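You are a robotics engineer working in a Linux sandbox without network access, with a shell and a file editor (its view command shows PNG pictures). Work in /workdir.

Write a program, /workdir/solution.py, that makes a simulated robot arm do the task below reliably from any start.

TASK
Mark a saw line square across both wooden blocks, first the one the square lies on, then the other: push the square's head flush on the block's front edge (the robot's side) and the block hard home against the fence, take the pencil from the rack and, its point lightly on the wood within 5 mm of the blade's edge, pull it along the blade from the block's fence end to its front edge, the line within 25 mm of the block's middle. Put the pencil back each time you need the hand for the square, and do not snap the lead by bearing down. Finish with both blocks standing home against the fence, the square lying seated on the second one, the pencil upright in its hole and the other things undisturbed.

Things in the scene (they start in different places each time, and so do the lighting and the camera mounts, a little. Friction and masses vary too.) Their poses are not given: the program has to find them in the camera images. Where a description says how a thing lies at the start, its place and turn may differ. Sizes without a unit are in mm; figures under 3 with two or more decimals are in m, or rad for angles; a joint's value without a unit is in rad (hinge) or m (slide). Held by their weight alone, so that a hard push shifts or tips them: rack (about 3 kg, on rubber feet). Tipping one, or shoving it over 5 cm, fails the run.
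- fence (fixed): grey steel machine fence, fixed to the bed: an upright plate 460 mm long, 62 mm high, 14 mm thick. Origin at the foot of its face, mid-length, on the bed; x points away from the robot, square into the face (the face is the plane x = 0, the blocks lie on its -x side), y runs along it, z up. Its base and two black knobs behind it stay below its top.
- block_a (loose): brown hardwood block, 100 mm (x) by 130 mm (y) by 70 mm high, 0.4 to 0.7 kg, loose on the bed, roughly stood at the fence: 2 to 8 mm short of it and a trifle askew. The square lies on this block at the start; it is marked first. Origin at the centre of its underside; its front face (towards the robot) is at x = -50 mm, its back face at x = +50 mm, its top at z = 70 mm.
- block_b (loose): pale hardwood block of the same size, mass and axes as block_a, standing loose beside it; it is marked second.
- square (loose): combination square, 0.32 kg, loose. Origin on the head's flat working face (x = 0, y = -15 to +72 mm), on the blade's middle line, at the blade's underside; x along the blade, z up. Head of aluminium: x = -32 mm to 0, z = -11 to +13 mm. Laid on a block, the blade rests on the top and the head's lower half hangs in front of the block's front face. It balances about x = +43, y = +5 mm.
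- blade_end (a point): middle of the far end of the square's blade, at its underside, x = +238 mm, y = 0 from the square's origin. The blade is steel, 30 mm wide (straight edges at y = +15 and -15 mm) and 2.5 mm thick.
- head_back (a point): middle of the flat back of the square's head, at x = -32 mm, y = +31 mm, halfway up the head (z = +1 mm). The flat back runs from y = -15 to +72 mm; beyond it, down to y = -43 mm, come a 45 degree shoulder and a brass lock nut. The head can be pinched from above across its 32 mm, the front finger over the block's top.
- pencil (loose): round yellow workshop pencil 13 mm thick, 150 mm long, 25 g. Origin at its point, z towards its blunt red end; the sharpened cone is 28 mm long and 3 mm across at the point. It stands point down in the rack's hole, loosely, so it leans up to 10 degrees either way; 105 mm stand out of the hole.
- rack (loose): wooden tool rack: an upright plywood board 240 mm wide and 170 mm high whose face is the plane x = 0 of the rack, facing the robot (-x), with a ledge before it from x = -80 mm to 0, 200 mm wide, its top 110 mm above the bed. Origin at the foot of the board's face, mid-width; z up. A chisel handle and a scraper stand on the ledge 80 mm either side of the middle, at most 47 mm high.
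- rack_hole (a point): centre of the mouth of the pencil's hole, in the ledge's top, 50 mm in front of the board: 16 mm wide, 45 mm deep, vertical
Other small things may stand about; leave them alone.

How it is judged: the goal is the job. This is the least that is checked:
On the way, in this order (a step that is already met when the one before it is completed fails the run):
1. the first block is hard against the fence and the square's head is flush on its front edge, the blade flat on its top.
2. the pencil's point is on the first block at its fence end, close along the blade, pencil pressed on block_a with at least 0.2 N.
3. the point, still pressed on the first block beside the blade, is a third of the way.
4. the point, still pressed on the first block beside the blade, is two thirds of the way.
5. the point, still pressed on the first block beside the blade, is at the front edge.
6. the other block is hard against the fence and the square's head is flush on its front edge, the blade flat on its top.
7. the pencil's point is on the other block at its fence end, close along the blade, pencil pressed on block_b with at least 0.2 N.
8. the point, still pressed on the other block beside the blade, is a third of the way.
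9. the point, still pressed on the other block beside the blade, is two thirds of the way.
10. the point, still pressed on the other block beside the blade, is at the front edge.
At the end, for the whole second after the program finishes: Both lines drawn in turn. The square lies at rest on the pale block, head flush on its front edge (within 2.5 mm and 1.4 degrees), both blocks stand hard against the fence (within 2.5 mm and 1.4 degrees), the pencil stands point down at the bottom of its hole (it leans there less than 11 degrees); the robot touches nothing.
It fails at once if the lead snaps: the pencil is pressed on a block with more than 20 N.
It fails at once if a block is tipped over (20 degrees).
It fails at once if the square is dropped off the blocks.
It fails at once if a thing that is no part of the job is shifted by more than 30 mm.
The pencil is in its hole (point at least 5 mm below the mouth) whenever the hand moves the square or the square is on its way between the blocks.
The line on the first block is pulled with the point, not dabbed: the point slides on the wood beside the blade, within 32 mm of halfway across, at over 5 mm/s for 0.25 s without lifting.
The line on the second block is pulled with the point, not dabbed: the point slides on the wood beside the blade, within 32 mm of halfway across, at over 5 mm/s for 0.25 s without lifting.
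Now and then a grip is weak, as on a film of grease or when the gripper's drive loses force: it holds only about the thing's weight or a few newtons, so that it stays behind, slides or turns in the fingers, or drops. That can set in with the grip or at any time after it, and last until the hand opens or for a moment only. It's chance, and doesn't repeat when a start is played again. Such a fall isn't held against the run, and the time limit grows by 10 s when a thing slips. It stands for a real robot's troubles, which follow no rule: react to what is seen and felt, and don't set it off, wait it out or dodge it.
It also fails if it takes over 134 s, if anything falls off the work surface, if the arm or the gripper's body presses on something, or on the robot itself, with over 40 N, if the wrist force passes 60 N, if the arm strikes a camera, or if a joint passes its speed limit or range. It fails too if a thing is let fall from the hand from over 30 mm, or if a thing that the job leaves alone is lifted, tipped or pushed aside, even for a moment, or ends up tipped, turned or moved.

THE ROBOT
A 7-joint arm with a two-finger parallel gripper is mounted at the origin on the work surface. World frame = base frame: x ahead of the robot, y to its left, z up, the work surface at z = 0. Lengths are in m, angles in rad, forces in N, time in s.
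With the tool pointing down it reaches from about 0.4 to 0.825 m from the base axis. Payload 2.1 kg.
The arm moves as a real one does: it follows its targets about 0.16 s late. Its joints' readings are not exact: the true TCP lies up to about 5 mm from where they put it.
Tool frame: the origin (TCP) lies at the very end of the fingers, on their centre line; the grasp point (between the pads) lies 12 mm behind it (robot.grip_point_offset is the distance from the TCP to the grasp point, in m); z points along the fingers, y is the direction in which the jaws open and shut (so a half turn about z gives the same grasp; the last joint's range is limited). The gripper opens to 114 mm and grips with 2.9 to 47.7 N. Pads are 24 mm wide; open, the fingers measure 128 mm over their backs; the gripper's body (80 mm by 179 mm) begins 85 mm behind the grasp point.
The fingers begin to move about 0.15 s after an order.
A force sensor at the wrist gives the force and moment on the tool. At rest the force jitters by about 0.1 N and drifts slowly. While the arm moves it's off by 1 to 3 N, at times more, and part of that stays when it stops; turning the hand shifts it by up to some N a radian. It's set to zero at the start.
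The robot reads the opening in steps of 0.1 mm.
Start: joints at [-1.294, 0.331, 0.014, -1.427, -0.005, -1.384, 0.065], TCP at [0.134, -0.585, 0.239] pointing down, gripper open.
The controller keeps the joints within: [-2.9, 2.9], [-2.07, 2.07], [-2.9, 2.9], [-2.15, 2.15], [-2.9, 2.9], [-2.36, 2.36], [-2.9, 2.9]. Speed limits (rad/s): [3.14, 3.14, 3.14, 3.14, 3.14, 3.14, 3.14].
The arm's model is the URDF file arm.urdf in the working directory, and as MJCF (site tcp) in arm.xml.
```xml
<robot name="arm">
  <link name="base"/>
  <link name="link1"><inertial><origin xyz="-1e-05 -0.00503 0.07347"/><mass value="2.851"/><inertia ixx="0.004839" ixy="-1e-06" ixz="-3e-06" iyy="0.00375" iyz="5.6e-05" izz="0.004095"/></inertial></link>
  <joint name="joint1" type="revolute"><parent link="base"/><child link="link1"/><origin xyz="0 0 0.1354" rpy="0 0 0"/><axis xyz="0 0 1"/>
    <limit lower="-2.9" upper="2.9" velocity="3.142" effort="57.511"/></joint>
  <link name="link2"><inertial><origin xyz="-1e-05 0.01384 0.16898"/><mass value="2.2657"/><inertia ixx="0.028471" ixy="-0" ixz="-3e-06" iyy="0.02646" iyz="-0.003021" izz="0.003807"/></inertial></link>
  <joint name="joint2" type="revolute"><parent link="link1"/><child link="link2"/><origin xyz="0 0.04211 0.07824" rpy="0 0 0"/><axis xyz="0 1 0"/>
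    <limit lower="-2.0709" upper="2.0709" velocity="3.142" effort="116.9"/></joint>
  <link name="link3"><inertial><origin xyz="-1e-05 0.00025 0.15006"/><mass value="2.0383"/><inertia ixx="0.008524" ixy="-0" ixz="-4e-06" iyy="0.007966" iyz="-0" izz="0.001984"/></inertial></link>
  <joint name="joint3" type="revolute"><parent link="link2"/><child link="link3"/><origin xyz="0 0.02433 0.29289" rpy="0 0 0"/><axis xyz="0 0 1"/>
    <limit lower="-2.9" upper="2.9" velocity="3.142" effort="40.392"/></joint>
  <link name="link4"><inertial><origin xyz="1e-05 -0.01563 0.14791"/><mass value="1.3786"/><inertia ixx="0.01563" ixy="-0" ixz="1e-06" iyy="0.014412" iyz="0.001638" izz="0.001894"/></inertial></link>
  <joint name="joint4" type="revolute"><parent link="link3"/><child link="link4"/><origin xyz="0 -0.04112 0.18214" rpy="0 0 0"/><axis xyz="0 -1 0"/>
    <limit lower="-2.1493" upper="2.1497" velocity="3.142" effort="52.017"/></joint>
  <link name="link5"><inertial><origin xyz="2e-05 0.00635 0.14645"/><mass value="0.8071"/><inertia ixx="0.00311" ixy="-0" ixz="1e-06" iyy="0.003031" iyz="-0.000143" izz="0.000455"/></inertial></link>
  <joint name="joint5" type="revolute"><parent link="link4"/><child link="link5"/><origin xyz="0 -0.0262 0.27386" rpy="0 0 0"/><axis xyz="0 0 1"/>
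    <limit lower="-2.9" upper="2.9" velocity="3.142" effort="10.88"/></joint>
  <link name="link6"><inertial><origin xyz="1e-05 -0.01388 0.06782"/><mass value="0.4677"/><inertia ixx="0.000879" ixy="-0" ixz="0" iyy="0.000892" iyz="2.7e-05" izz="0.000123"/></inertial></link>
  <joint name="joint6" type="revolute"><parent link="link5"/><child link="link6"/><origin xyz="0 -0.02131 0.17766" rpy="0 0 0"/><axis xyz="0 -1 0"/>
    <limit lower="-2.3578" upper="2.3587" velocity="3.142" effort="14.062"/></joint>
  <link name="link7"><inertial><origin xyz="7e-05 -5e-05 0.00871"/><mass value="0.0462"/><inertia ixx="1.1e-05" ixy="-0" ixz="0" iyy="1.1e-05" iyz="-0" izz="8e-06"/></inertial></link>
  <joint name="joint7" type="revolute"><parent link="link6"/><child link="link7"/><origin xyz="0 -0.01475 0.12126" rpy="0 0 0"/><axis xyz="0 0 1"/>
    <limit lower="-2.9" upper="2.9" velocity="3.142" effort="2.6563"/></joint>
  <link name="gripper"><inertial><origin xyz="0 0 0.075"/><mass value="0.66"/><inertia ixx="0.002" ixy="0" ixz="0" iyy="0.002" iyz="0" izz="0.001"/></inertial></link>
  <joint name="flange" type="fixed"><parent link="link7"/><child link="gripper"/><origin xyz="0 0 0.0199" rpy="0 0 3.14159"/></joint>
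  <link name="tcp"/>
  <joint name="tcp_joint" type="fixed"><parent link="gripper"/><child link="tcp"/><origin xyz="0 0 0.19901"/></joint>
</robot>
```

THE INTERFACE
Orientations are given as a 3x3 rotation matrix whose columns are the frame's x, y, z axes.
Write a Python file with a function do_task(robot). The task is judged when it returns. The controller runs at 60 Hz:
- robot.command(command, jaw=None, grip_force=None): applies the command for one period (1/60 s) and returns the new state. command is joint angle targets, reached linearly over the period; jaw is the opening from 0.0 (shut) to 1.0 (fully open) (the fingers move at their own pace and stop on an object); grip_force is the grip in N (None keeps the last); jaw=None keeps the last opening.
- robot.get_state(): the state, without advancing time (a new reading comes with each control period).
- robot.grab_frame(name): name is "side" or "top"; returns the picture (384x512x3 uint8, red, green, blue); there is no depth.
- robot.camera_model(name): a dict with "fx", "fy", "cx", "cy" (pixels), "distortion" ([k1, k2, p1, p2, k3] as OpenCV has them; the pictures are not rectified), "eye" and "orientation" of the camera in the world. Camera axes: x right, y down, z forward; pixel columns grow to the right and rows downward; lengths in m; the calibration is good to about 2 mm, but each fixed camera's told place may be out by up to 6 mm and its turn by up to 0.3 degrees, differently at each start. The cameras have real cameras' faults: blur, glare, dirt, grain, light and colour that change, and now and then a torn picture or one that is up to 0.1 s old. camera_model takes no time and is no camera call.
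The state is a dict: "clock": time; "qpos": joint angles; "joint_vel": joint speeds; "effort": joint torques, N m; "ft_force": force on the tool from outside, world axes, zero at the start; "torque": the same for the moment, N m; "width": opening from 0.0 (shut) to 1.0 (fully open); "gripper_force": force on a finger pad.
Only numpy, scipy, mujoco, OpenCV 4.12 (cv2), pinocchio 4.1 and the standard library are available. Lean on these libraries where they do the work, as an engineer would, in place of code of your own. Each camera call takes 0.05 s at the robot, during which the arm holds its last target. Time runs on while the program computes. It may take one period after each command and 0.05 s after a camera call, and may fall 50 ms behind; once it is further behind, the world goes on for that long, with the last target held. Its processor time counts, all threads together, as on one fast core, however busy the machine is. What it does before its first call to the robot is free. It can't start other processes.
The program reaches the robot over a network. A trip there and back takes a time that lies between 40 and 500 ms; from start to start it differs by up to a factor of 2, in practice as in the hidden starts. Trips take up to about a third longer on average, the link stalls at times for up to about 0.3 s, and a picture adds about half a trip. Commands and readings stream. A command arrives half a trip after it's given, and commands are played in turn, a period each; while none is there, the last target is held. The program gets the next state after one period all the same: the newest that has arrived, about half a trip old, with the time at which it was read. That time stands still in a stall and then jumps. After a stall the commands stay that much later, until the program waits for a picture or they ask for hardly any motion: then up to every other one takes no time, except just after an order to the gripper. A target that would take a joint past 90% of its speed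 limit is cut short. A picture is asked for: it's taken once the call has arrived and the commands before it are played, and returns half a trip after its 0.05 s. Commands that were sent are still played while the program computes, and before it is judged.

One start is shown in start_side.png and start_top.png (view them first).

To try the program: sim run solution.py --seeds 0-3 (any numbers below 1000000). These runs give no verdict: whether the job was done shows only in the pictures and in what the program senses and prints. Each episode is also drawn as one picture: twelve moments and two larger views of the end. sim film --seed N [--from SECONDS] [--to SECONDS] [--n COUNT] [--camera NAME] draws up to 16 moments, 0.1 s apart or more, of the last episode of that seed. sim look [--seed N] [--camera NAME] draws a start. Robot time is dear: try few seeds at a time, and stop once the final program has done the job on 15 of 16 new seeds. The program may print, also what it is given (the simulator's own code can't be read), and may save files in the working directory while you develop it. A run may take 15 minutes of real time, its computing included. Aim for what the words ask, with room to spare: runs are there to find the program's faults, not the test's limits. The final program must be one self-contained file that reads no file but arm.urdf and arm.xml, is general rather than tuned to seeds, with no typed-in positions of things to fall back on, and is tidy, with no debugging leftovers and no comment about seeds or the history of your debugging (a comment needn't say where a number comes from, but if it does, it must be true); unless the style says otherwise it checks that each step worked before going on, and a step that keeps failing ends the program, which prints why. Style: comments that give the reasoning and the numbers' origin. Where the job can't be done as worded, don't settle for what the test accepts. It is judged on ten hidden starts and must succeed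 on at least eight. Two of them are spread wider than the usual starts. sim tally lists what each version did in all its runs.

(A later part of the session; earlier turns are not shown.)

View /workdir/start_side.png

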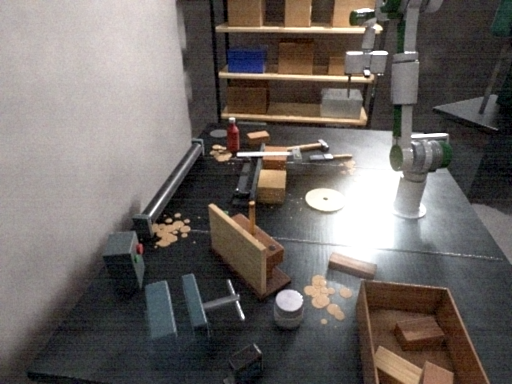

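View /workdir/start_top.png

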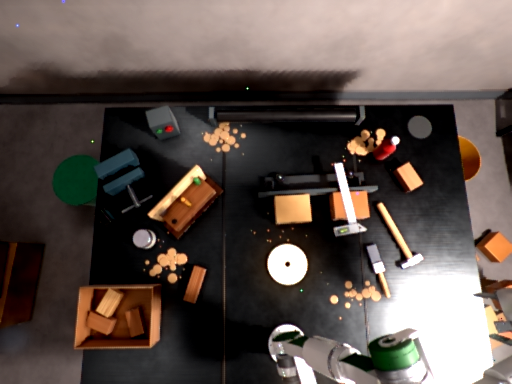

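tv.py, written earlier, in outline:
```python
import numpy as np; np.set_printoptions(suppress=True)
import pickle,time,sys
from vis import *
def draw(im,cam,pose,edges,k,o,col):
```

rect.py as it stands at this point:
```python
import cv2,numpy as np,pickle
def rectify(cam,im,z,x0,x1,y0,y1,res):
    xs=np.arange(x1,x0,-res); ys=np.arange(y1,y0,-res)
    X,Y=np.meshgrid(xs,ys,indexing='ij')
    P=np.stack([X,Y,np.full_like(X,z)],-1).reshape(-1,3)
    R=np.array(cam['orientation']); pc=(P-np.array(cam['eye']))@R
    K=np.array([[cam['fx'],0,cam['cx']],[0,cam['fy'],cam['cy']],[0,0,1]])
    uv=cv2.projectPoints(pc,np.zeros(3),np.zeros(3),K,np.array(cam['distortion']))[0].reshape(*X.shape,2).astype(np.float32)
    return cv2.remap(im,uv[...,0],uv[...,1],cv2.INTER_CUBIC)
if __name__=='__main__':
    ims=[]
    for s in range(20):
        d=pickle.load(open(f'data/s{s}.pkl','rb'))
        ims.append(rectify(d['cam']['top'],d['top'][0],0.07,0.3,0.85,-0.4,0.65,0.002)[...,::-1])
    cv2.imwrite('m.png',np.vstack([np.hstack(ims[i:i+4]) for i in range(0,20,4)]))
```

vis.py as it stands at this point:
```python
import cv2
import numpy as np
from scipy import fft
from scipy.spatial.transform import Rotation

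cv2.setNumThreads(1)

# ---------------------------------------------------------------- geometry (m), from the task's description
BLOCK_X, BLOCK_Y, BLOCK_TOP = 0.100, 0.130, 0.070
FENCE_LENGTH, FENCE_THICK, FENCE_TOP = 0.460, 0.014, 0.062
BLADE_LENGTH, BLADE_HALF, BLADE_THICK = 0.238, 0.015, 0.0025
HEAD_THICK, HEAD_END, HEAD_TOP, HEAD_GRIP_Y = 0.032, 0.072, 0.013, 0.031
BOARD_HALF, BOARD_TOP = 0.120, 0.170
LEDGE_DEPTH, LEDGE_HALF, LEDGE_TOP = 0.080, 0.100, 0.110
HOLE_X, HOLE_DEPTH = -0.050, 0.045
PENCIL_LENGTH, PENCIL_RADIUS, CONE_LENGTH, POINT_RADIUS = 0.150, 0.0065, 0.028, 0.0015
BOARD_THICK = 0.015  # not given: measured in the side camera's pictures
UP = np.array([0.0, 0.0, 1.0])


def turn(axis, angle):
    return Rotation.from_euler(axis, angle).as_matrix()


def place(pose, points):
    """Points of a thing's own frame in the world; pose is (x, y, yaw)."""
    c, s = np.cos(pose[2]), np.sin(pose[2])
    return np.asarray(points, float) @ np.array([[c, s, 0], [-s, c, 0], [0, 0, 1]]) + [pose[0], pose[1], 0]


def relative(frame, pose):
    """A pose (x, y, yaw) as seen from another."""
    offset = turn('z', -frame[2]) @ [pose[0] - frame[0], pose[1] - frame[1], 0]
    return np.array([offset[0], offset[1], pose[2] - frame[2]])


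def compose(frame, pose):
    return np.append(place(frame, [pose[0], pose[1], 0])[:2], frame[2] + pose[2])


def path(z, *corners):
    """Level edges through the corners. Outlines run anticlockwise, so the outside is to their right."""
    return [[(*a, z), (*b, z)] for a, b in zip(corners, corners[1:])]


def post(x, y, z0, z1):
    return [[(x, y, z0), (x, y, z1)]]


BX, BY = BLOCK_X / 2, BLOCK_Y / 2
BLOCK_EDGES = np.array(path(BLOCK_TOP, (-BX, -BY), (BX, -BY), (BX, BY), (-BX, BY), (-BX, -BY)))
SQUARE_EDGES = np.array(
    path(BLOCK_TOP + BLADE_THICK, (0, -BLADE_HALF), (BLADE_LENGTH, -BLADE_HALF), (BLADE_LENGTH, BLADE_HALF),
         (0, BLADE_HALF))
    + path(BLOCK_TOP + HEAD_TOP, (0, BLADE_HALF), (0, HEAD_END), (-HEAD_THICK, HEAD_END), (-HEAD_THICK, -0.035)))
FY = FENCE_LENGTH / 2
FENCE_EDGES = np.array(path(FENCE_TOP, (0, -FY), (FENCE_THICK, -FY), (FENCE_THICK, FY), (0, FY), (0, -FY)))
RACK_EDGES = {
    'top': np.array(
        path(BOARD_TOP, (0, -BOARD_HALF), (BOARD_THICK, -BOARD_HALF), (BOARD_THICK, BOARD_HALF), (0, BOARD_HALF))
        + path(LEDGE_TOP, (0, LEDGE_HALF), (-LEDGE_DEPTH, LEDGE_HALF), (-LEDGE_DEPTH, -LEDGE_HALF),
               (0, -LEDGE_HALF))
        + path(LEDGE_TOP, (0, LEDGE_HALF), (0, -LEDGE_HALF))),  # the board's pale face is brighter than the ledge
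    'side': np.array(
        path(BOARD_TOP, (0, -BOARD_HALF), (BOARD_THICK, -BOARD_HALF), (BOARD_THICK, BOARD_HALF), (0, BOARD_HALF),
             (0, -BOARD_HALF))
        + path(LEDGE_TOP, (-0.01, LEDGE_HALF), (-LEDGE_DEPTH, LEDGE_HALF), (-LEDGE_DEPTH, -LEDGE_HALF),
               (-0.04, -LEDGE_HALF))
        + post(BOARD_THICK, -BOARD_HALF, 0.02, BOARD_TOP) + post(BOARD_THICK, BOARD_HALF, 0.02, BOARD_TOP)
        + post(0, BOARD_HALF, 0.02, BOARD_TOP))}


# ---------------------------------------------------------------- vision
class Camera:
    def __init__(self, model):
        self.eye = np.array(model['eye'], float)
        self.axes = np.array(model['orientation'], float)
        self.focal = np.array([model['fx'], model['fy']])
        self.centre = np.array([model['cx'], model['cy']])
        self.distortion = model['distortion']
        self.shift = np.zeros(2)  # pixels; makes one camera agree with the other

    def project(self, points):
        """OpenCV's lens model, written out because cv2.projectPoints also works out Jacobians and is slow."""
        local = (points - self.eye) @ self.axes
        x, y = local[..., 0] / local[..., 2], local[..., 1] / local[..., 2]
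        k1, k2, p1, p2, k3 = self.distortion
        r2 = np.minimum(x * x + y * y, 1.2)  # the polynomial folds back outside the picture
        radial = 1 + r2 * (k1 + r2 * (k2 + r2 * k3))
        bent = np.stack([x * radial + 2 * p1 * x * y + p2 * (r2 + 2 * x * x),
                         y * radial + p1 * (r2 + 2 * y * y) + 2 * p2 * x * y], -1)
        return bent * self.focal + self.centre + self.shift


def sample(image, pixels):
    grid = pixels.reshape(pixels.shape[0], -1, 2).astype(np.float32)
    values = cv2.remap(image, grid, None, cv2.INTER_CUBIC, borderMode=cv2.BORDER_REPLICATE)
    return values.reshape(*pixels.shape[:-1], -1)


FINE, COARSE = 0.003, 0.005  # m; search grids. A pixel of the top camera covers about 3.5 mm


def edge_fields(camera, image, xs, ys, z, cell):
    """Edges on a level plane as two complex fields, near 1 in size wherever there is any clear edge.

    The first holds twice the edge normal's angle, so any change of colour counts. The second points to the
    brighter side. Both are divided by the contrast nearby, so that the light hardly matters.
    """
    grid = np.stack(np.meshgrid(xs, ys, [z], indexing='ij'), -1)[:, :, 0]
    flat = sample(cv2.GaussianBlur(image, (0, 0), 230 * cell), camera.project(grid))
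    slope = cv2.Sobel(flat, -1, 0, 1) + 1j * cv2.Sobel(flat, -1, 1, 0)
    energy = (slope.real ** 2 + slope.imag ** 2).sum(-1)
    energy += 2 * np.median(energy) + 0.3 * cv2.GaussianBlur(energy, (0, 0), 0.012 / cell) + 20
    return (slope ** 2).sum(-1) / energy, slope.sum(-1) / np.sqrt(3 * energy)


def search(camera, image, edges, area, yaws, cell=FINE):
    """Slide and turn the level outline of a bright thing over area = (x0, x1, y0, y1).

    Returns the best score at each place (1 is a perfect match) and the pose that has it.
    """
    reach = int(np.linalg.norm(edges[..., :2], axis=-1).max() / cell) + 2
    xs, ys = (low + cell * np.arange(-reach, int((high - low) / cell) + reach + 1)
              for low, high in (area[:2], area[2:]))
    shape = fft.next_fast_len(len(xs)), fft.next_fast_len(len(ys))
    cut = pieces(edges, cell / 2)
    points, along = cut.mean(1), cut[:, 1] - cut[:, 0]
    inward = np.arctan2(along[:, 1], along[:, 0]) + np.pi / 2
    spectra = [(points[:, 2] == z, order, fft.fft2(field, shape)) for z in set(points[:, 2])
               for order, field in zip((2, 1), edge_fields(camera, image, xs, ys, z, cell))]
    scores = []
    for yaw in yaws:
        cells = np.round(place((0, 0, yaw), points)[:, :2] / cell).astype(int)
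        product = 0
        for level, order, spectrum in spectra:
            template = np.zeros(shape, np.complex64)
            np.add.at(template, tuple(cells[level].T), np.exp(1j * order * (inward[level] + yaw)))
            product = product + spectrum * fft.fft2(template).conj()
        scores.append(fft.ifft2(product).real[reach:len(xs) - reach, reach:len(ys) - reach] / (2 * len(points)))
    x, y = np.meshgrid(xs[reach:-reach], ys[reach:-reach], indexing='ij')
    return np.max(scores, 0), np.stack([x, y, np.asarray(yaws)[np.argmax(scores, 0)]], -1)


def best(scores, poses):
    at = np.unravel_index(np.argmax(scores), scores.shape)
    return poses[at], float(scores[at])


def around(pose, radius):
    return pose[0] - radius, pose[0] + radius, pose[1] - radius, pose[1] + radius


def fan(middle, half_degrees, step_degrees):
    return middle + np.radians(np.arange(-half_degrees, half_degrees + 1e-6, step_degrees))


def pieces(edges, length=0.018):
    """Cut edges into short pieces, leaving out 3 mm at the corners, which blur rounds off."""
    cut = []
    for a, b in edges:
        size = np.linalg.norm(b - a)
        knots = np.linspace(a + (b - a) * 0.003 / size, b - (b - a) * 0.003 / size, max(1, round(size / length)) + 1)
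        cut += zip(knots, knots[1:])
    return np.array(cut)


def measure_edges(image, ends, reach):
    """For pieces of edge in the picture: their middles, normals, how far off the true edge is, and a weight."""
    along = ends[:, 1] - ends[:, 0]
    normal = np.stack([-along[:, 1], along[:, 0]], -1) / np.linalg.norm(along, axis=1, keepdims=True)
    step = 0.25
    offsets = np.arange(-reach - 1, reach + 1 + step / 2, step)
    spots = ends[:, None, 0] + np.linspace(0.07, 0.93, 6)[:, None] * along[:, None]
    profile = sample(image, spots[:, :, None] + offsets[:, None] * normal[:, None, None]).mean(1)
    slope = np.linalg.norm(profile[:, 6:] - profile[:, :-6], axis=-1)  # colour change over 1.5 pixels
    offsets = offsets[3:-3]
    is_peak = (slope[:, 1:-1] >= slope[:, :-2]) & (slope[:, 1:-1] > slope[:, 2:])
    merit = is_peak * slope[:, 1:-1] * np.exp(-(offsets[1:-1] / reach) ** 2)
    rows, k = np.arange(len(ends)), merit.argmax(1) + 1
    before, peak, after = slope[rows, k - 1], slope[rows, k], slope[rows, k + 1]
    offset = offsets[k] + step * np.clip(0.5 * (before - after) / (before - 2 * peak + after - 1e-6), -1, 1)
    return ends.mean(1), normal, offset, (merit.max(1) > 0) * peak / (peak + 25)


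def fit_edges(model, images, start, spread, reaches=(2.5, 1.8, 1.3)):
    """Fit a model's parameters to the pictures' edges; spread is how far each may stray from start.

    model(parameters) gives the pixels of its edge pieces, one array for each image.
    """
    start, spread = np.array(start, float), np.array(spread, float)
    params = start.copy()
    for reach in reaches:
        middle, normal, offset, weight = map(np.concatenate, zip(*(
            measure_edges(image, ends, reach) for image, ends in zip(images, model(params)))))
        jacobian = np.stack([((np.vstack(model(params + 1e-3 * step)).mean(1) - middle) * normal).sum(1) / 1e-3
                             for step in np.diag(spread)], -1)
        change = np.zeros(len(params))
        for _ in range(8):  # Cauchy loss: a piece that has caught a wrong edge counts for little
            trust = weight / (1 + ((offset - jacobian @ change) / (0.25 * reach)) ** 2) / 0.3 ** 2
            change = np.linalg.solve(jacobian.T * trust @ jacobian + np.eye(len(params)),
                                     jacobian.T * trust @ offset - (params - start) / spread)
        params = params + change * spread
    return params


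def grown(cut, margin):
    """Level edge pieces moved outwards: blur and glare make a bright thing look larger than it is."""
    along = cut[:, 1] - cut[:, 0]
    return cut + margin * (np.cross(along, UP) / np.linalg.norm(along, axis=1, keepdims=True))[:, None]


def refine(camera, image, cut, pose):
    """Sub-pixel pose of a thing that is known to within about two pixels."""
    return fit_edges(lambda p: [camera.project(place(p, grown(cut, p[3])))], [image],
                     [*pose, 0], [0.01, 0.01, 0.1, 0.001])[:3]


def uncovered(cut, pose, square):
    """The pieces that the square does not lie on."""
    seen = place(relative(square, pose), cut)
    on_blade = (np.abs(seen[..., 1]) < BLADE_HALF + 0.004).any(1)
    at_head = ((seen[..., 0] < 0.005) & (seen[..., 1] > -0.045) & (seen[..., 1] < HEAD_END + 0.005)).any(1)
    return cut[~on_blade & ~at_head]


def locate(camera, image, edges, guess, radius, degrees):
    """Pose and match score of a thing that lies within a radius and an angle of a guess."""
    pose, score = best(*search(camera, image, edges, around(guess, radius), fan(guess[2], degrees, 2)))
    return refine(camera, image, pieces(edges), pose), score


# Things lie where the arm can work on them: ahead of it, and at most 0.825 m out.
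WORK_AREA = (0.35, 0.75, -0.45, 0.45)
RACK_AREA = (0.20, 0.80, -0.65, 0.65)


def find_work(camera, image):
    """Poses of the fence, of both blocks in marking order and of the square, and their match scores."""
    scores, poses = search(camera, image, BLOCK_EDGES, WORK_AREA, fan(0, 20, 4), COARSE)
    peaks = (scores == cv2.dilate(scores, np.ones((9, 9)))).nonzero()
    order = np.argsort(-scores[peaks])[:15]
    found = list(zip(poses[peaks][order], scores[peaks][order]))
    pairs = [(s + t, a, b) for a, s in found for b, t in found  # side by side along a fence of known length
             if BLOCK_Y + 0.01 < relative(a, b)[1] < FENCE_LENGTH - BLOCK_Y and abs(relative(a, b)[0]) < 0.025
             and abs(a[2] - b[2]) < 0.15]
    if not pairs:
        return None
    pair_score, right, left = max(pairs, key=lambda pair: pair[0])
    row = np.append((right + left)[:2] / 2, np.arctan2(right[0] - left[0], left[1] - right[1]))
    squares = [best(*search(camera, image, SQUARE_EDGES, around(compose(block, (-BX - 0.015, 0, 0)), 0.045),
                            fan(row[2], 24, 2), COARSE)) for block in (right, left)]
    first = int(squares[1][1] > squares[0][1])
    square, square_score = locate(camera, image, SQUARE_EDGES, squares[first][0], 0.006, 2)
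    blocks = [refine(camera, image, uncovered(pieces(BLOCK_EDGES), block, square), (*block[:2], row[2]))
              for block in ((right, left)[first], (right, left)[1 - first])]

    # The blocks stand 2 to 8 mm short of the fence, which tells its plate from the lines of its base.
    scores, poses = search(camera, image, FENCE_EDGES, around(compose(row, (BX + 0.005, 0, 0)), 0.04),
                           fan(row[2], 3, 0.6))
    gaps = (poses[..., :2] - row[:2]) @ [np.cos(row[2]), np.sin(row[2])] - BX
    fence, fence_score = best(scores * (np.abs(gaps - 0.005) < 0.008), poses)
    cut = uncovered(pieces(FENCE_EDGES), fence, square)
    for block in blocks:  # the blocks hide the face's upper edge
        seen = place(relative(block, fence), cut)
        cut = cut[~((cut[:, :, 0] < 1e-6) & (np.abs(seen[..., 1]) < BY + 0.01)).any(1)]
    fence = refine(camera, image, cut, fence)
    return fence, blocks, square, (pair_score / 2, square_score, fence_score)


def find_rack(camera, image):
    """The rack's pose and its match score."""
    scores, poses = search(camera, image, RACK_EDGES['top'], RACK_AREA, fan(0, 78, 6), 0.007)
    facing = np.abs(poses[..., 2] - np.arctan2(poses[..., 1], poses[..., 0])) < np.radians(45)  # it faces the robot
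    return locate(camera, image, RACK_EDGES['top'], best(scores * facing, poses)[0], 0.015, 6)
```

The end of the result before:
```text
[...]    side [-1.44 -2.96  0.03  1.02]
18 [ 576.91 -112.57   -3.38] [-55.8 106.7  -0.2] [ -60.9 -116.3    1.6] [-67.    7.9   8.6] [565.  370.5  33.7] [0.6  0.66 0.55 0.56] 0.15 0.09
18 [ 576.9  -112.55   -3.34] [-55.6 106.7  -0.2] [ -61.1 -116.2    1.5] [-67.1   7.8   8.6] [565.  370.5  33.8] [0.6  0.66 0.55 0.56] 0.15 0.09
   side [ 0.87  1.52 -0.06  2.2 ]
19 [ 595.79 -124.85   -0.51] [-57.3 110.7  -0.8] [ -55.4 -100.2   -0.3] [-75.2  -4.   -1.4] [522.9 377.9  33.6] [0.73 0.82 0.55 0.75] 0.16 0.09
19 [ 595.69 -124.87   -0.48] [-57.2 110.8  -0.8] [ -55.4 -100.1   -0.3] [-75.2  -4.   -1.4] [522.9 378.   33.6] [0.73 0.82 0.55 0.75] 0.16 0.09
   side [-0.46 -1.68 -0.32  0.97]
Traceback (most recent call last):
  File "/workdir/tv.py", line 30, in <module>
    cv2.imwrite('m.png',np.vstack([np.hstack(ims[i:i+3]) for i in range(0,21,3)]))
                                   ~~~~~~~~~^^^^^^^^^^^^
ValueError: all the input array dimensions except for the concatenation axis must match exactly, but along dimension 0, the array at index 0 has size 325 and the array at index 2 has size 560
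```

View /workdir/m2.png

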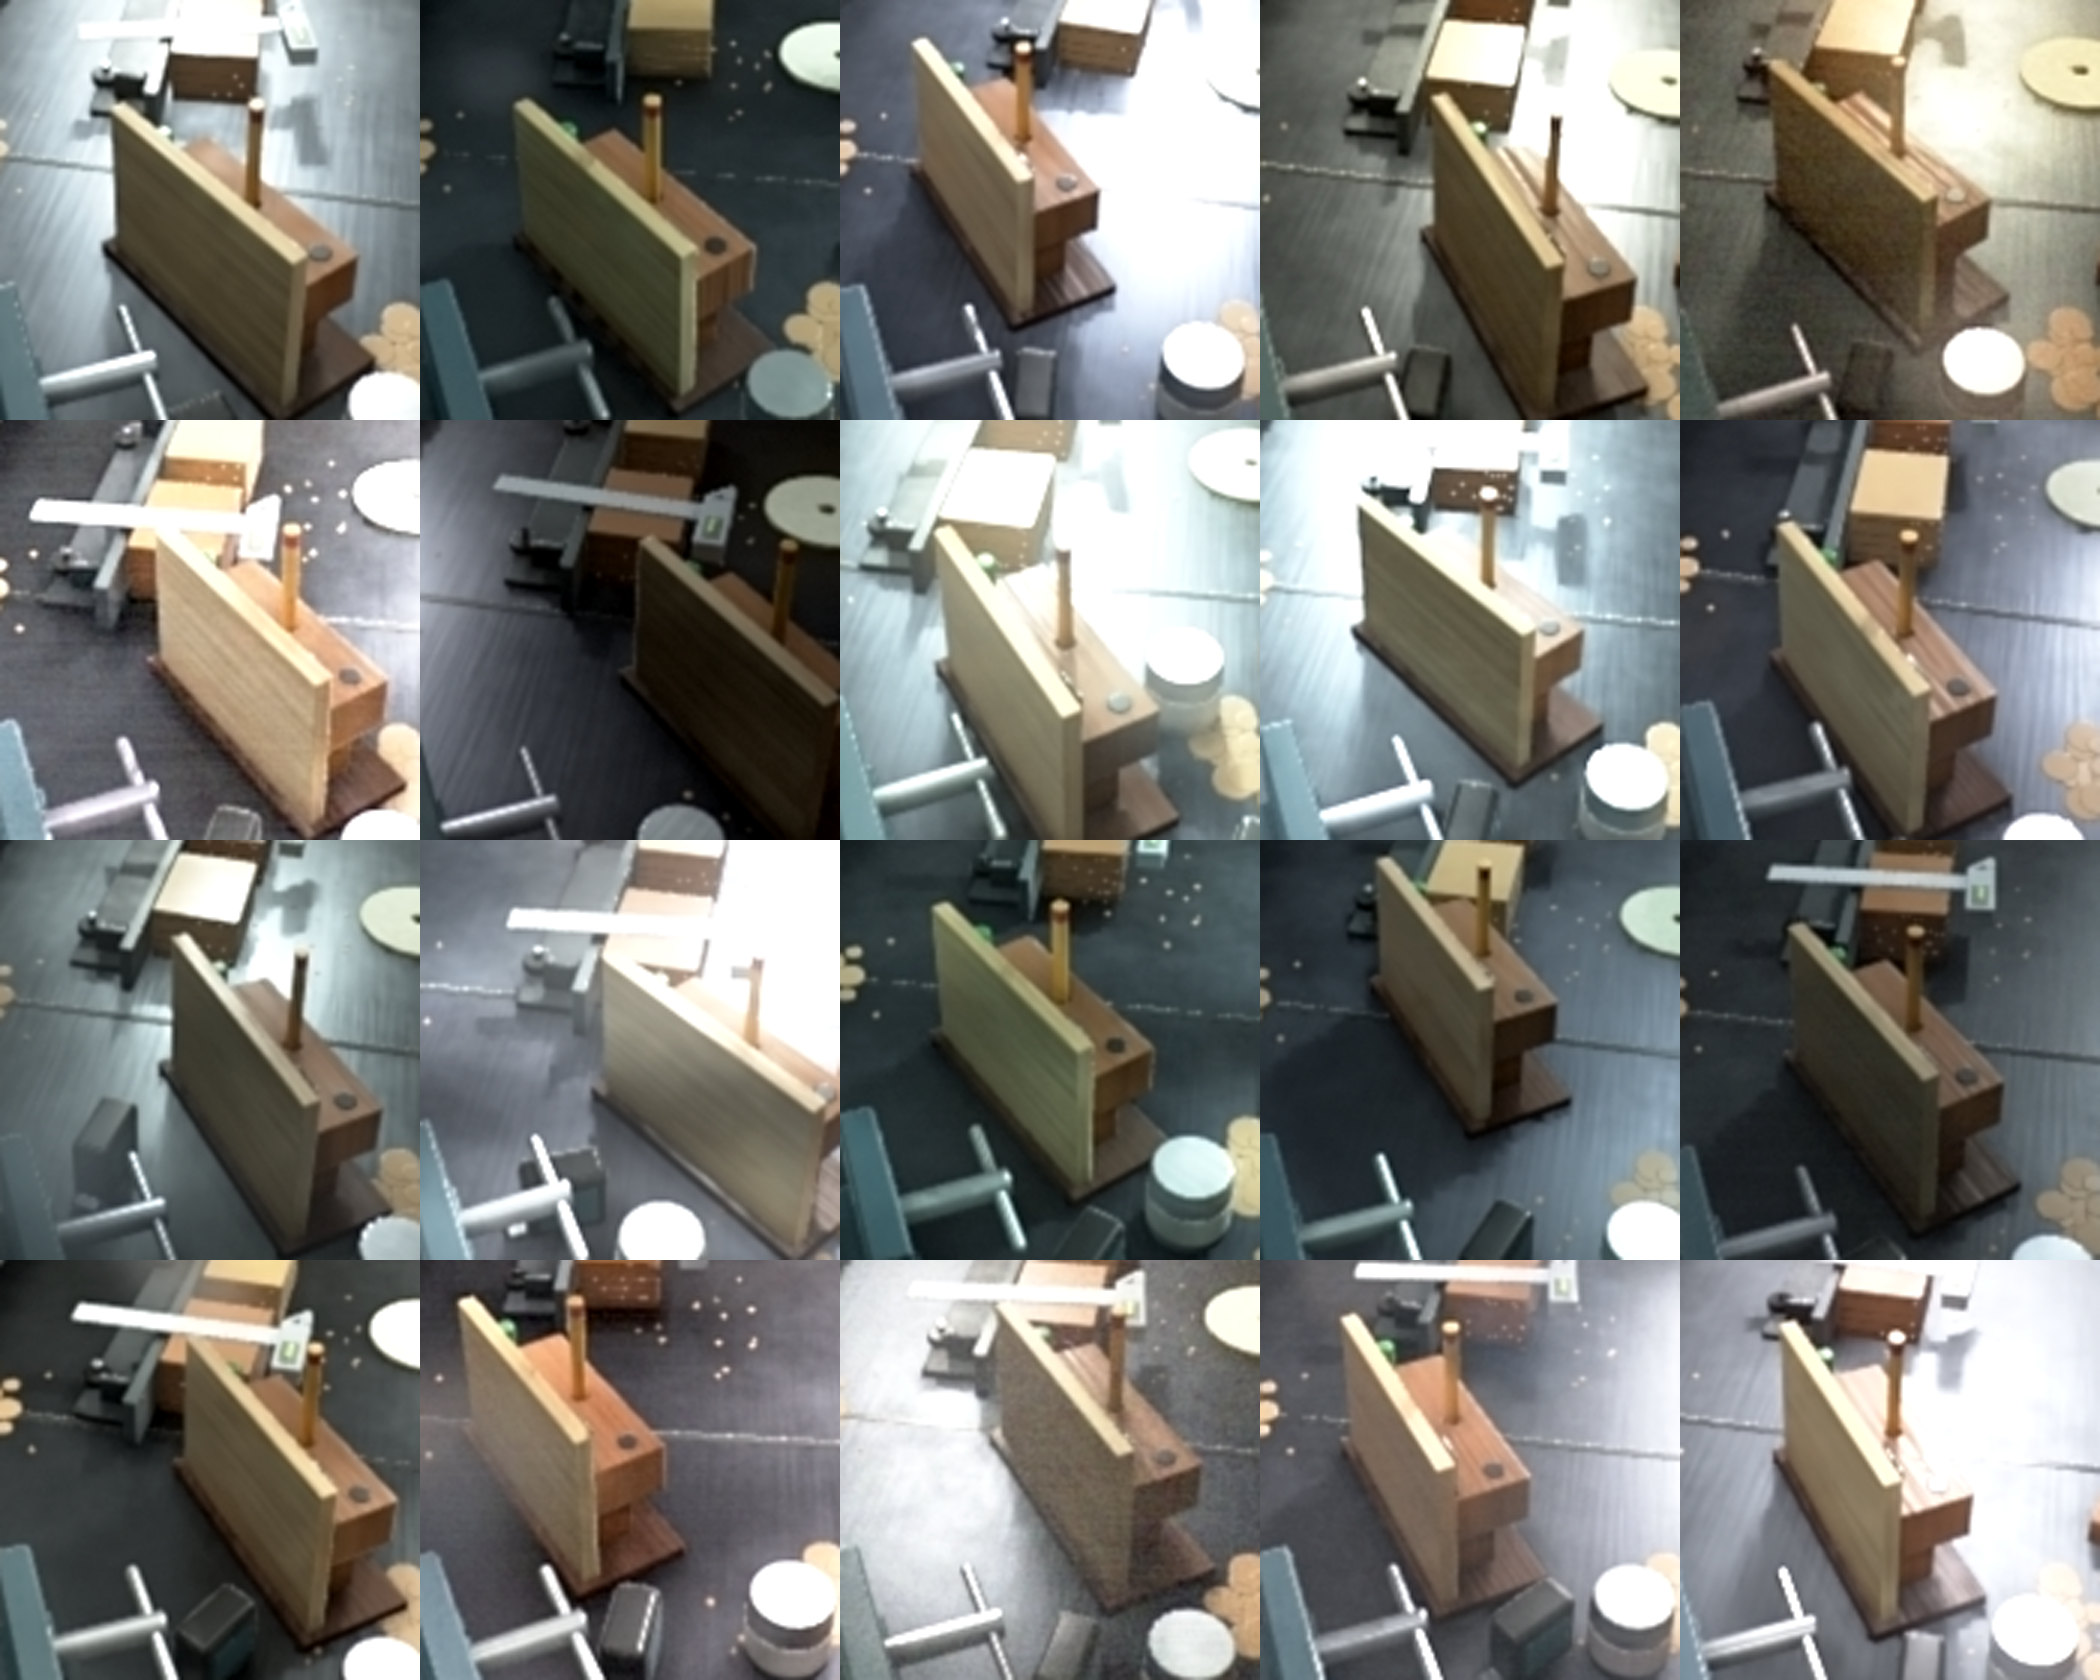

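```bash
cd /workdir; sed -i 's/BOARD_THICK = 0.015/BOARD_THICK = 0.016/' vis.py; python - <<'E'
import re
from tv import *
ims=[]
for s in range(20):
    d=pickle.load(open(f'data/s{s}.pkl','rb')); cams={n:Camera(m) for n,m in d['cam'].items()}
    imgs={n:d[n][0].astype(np.float32) for n in cams}
    r,_=find_rack(cams['top'],imgs['top'])
    c=cams['side']; cut=pieces(RACK_EDGES['side'])
    c.shift=fit_edges(lambda p:[c.project(place((r[0],r[1],r[2]+p[2]),cut))+p[:2]],[imgs['side']],[0,0,0],[3,3,.02],(5,3,2,1.3))[:2]
    if s not in (0,1,3,6,8,9,10,11,12,18): continue
    for n,w in(('top',45),('side',65)):
        o=np.round(cams[n].project(place(r,[-.03,0,.12]))).astype(int)-w; k=500/(2*w)
        im=cv2.resize(d[n][0][o[1]:o[1]+2*w,o[0]:o[0]+2*w,::-1],(500,500),interpolation=cv2.INTER_CUBIC)
        draw(im,cams[n],r,RACK_EDGES[n],k,o,(255,0,255)); draw(im,cams[n],r,np.array(post(-.05,0,.11,.215)),k,o,(255,0,0)); ims.append(im)
cv2.imwrite('m2.png',np.vstack([np.hstack(ims[i:i+4]) for i in range(0,20,4)]))
E
```

View /workdir/m2.png

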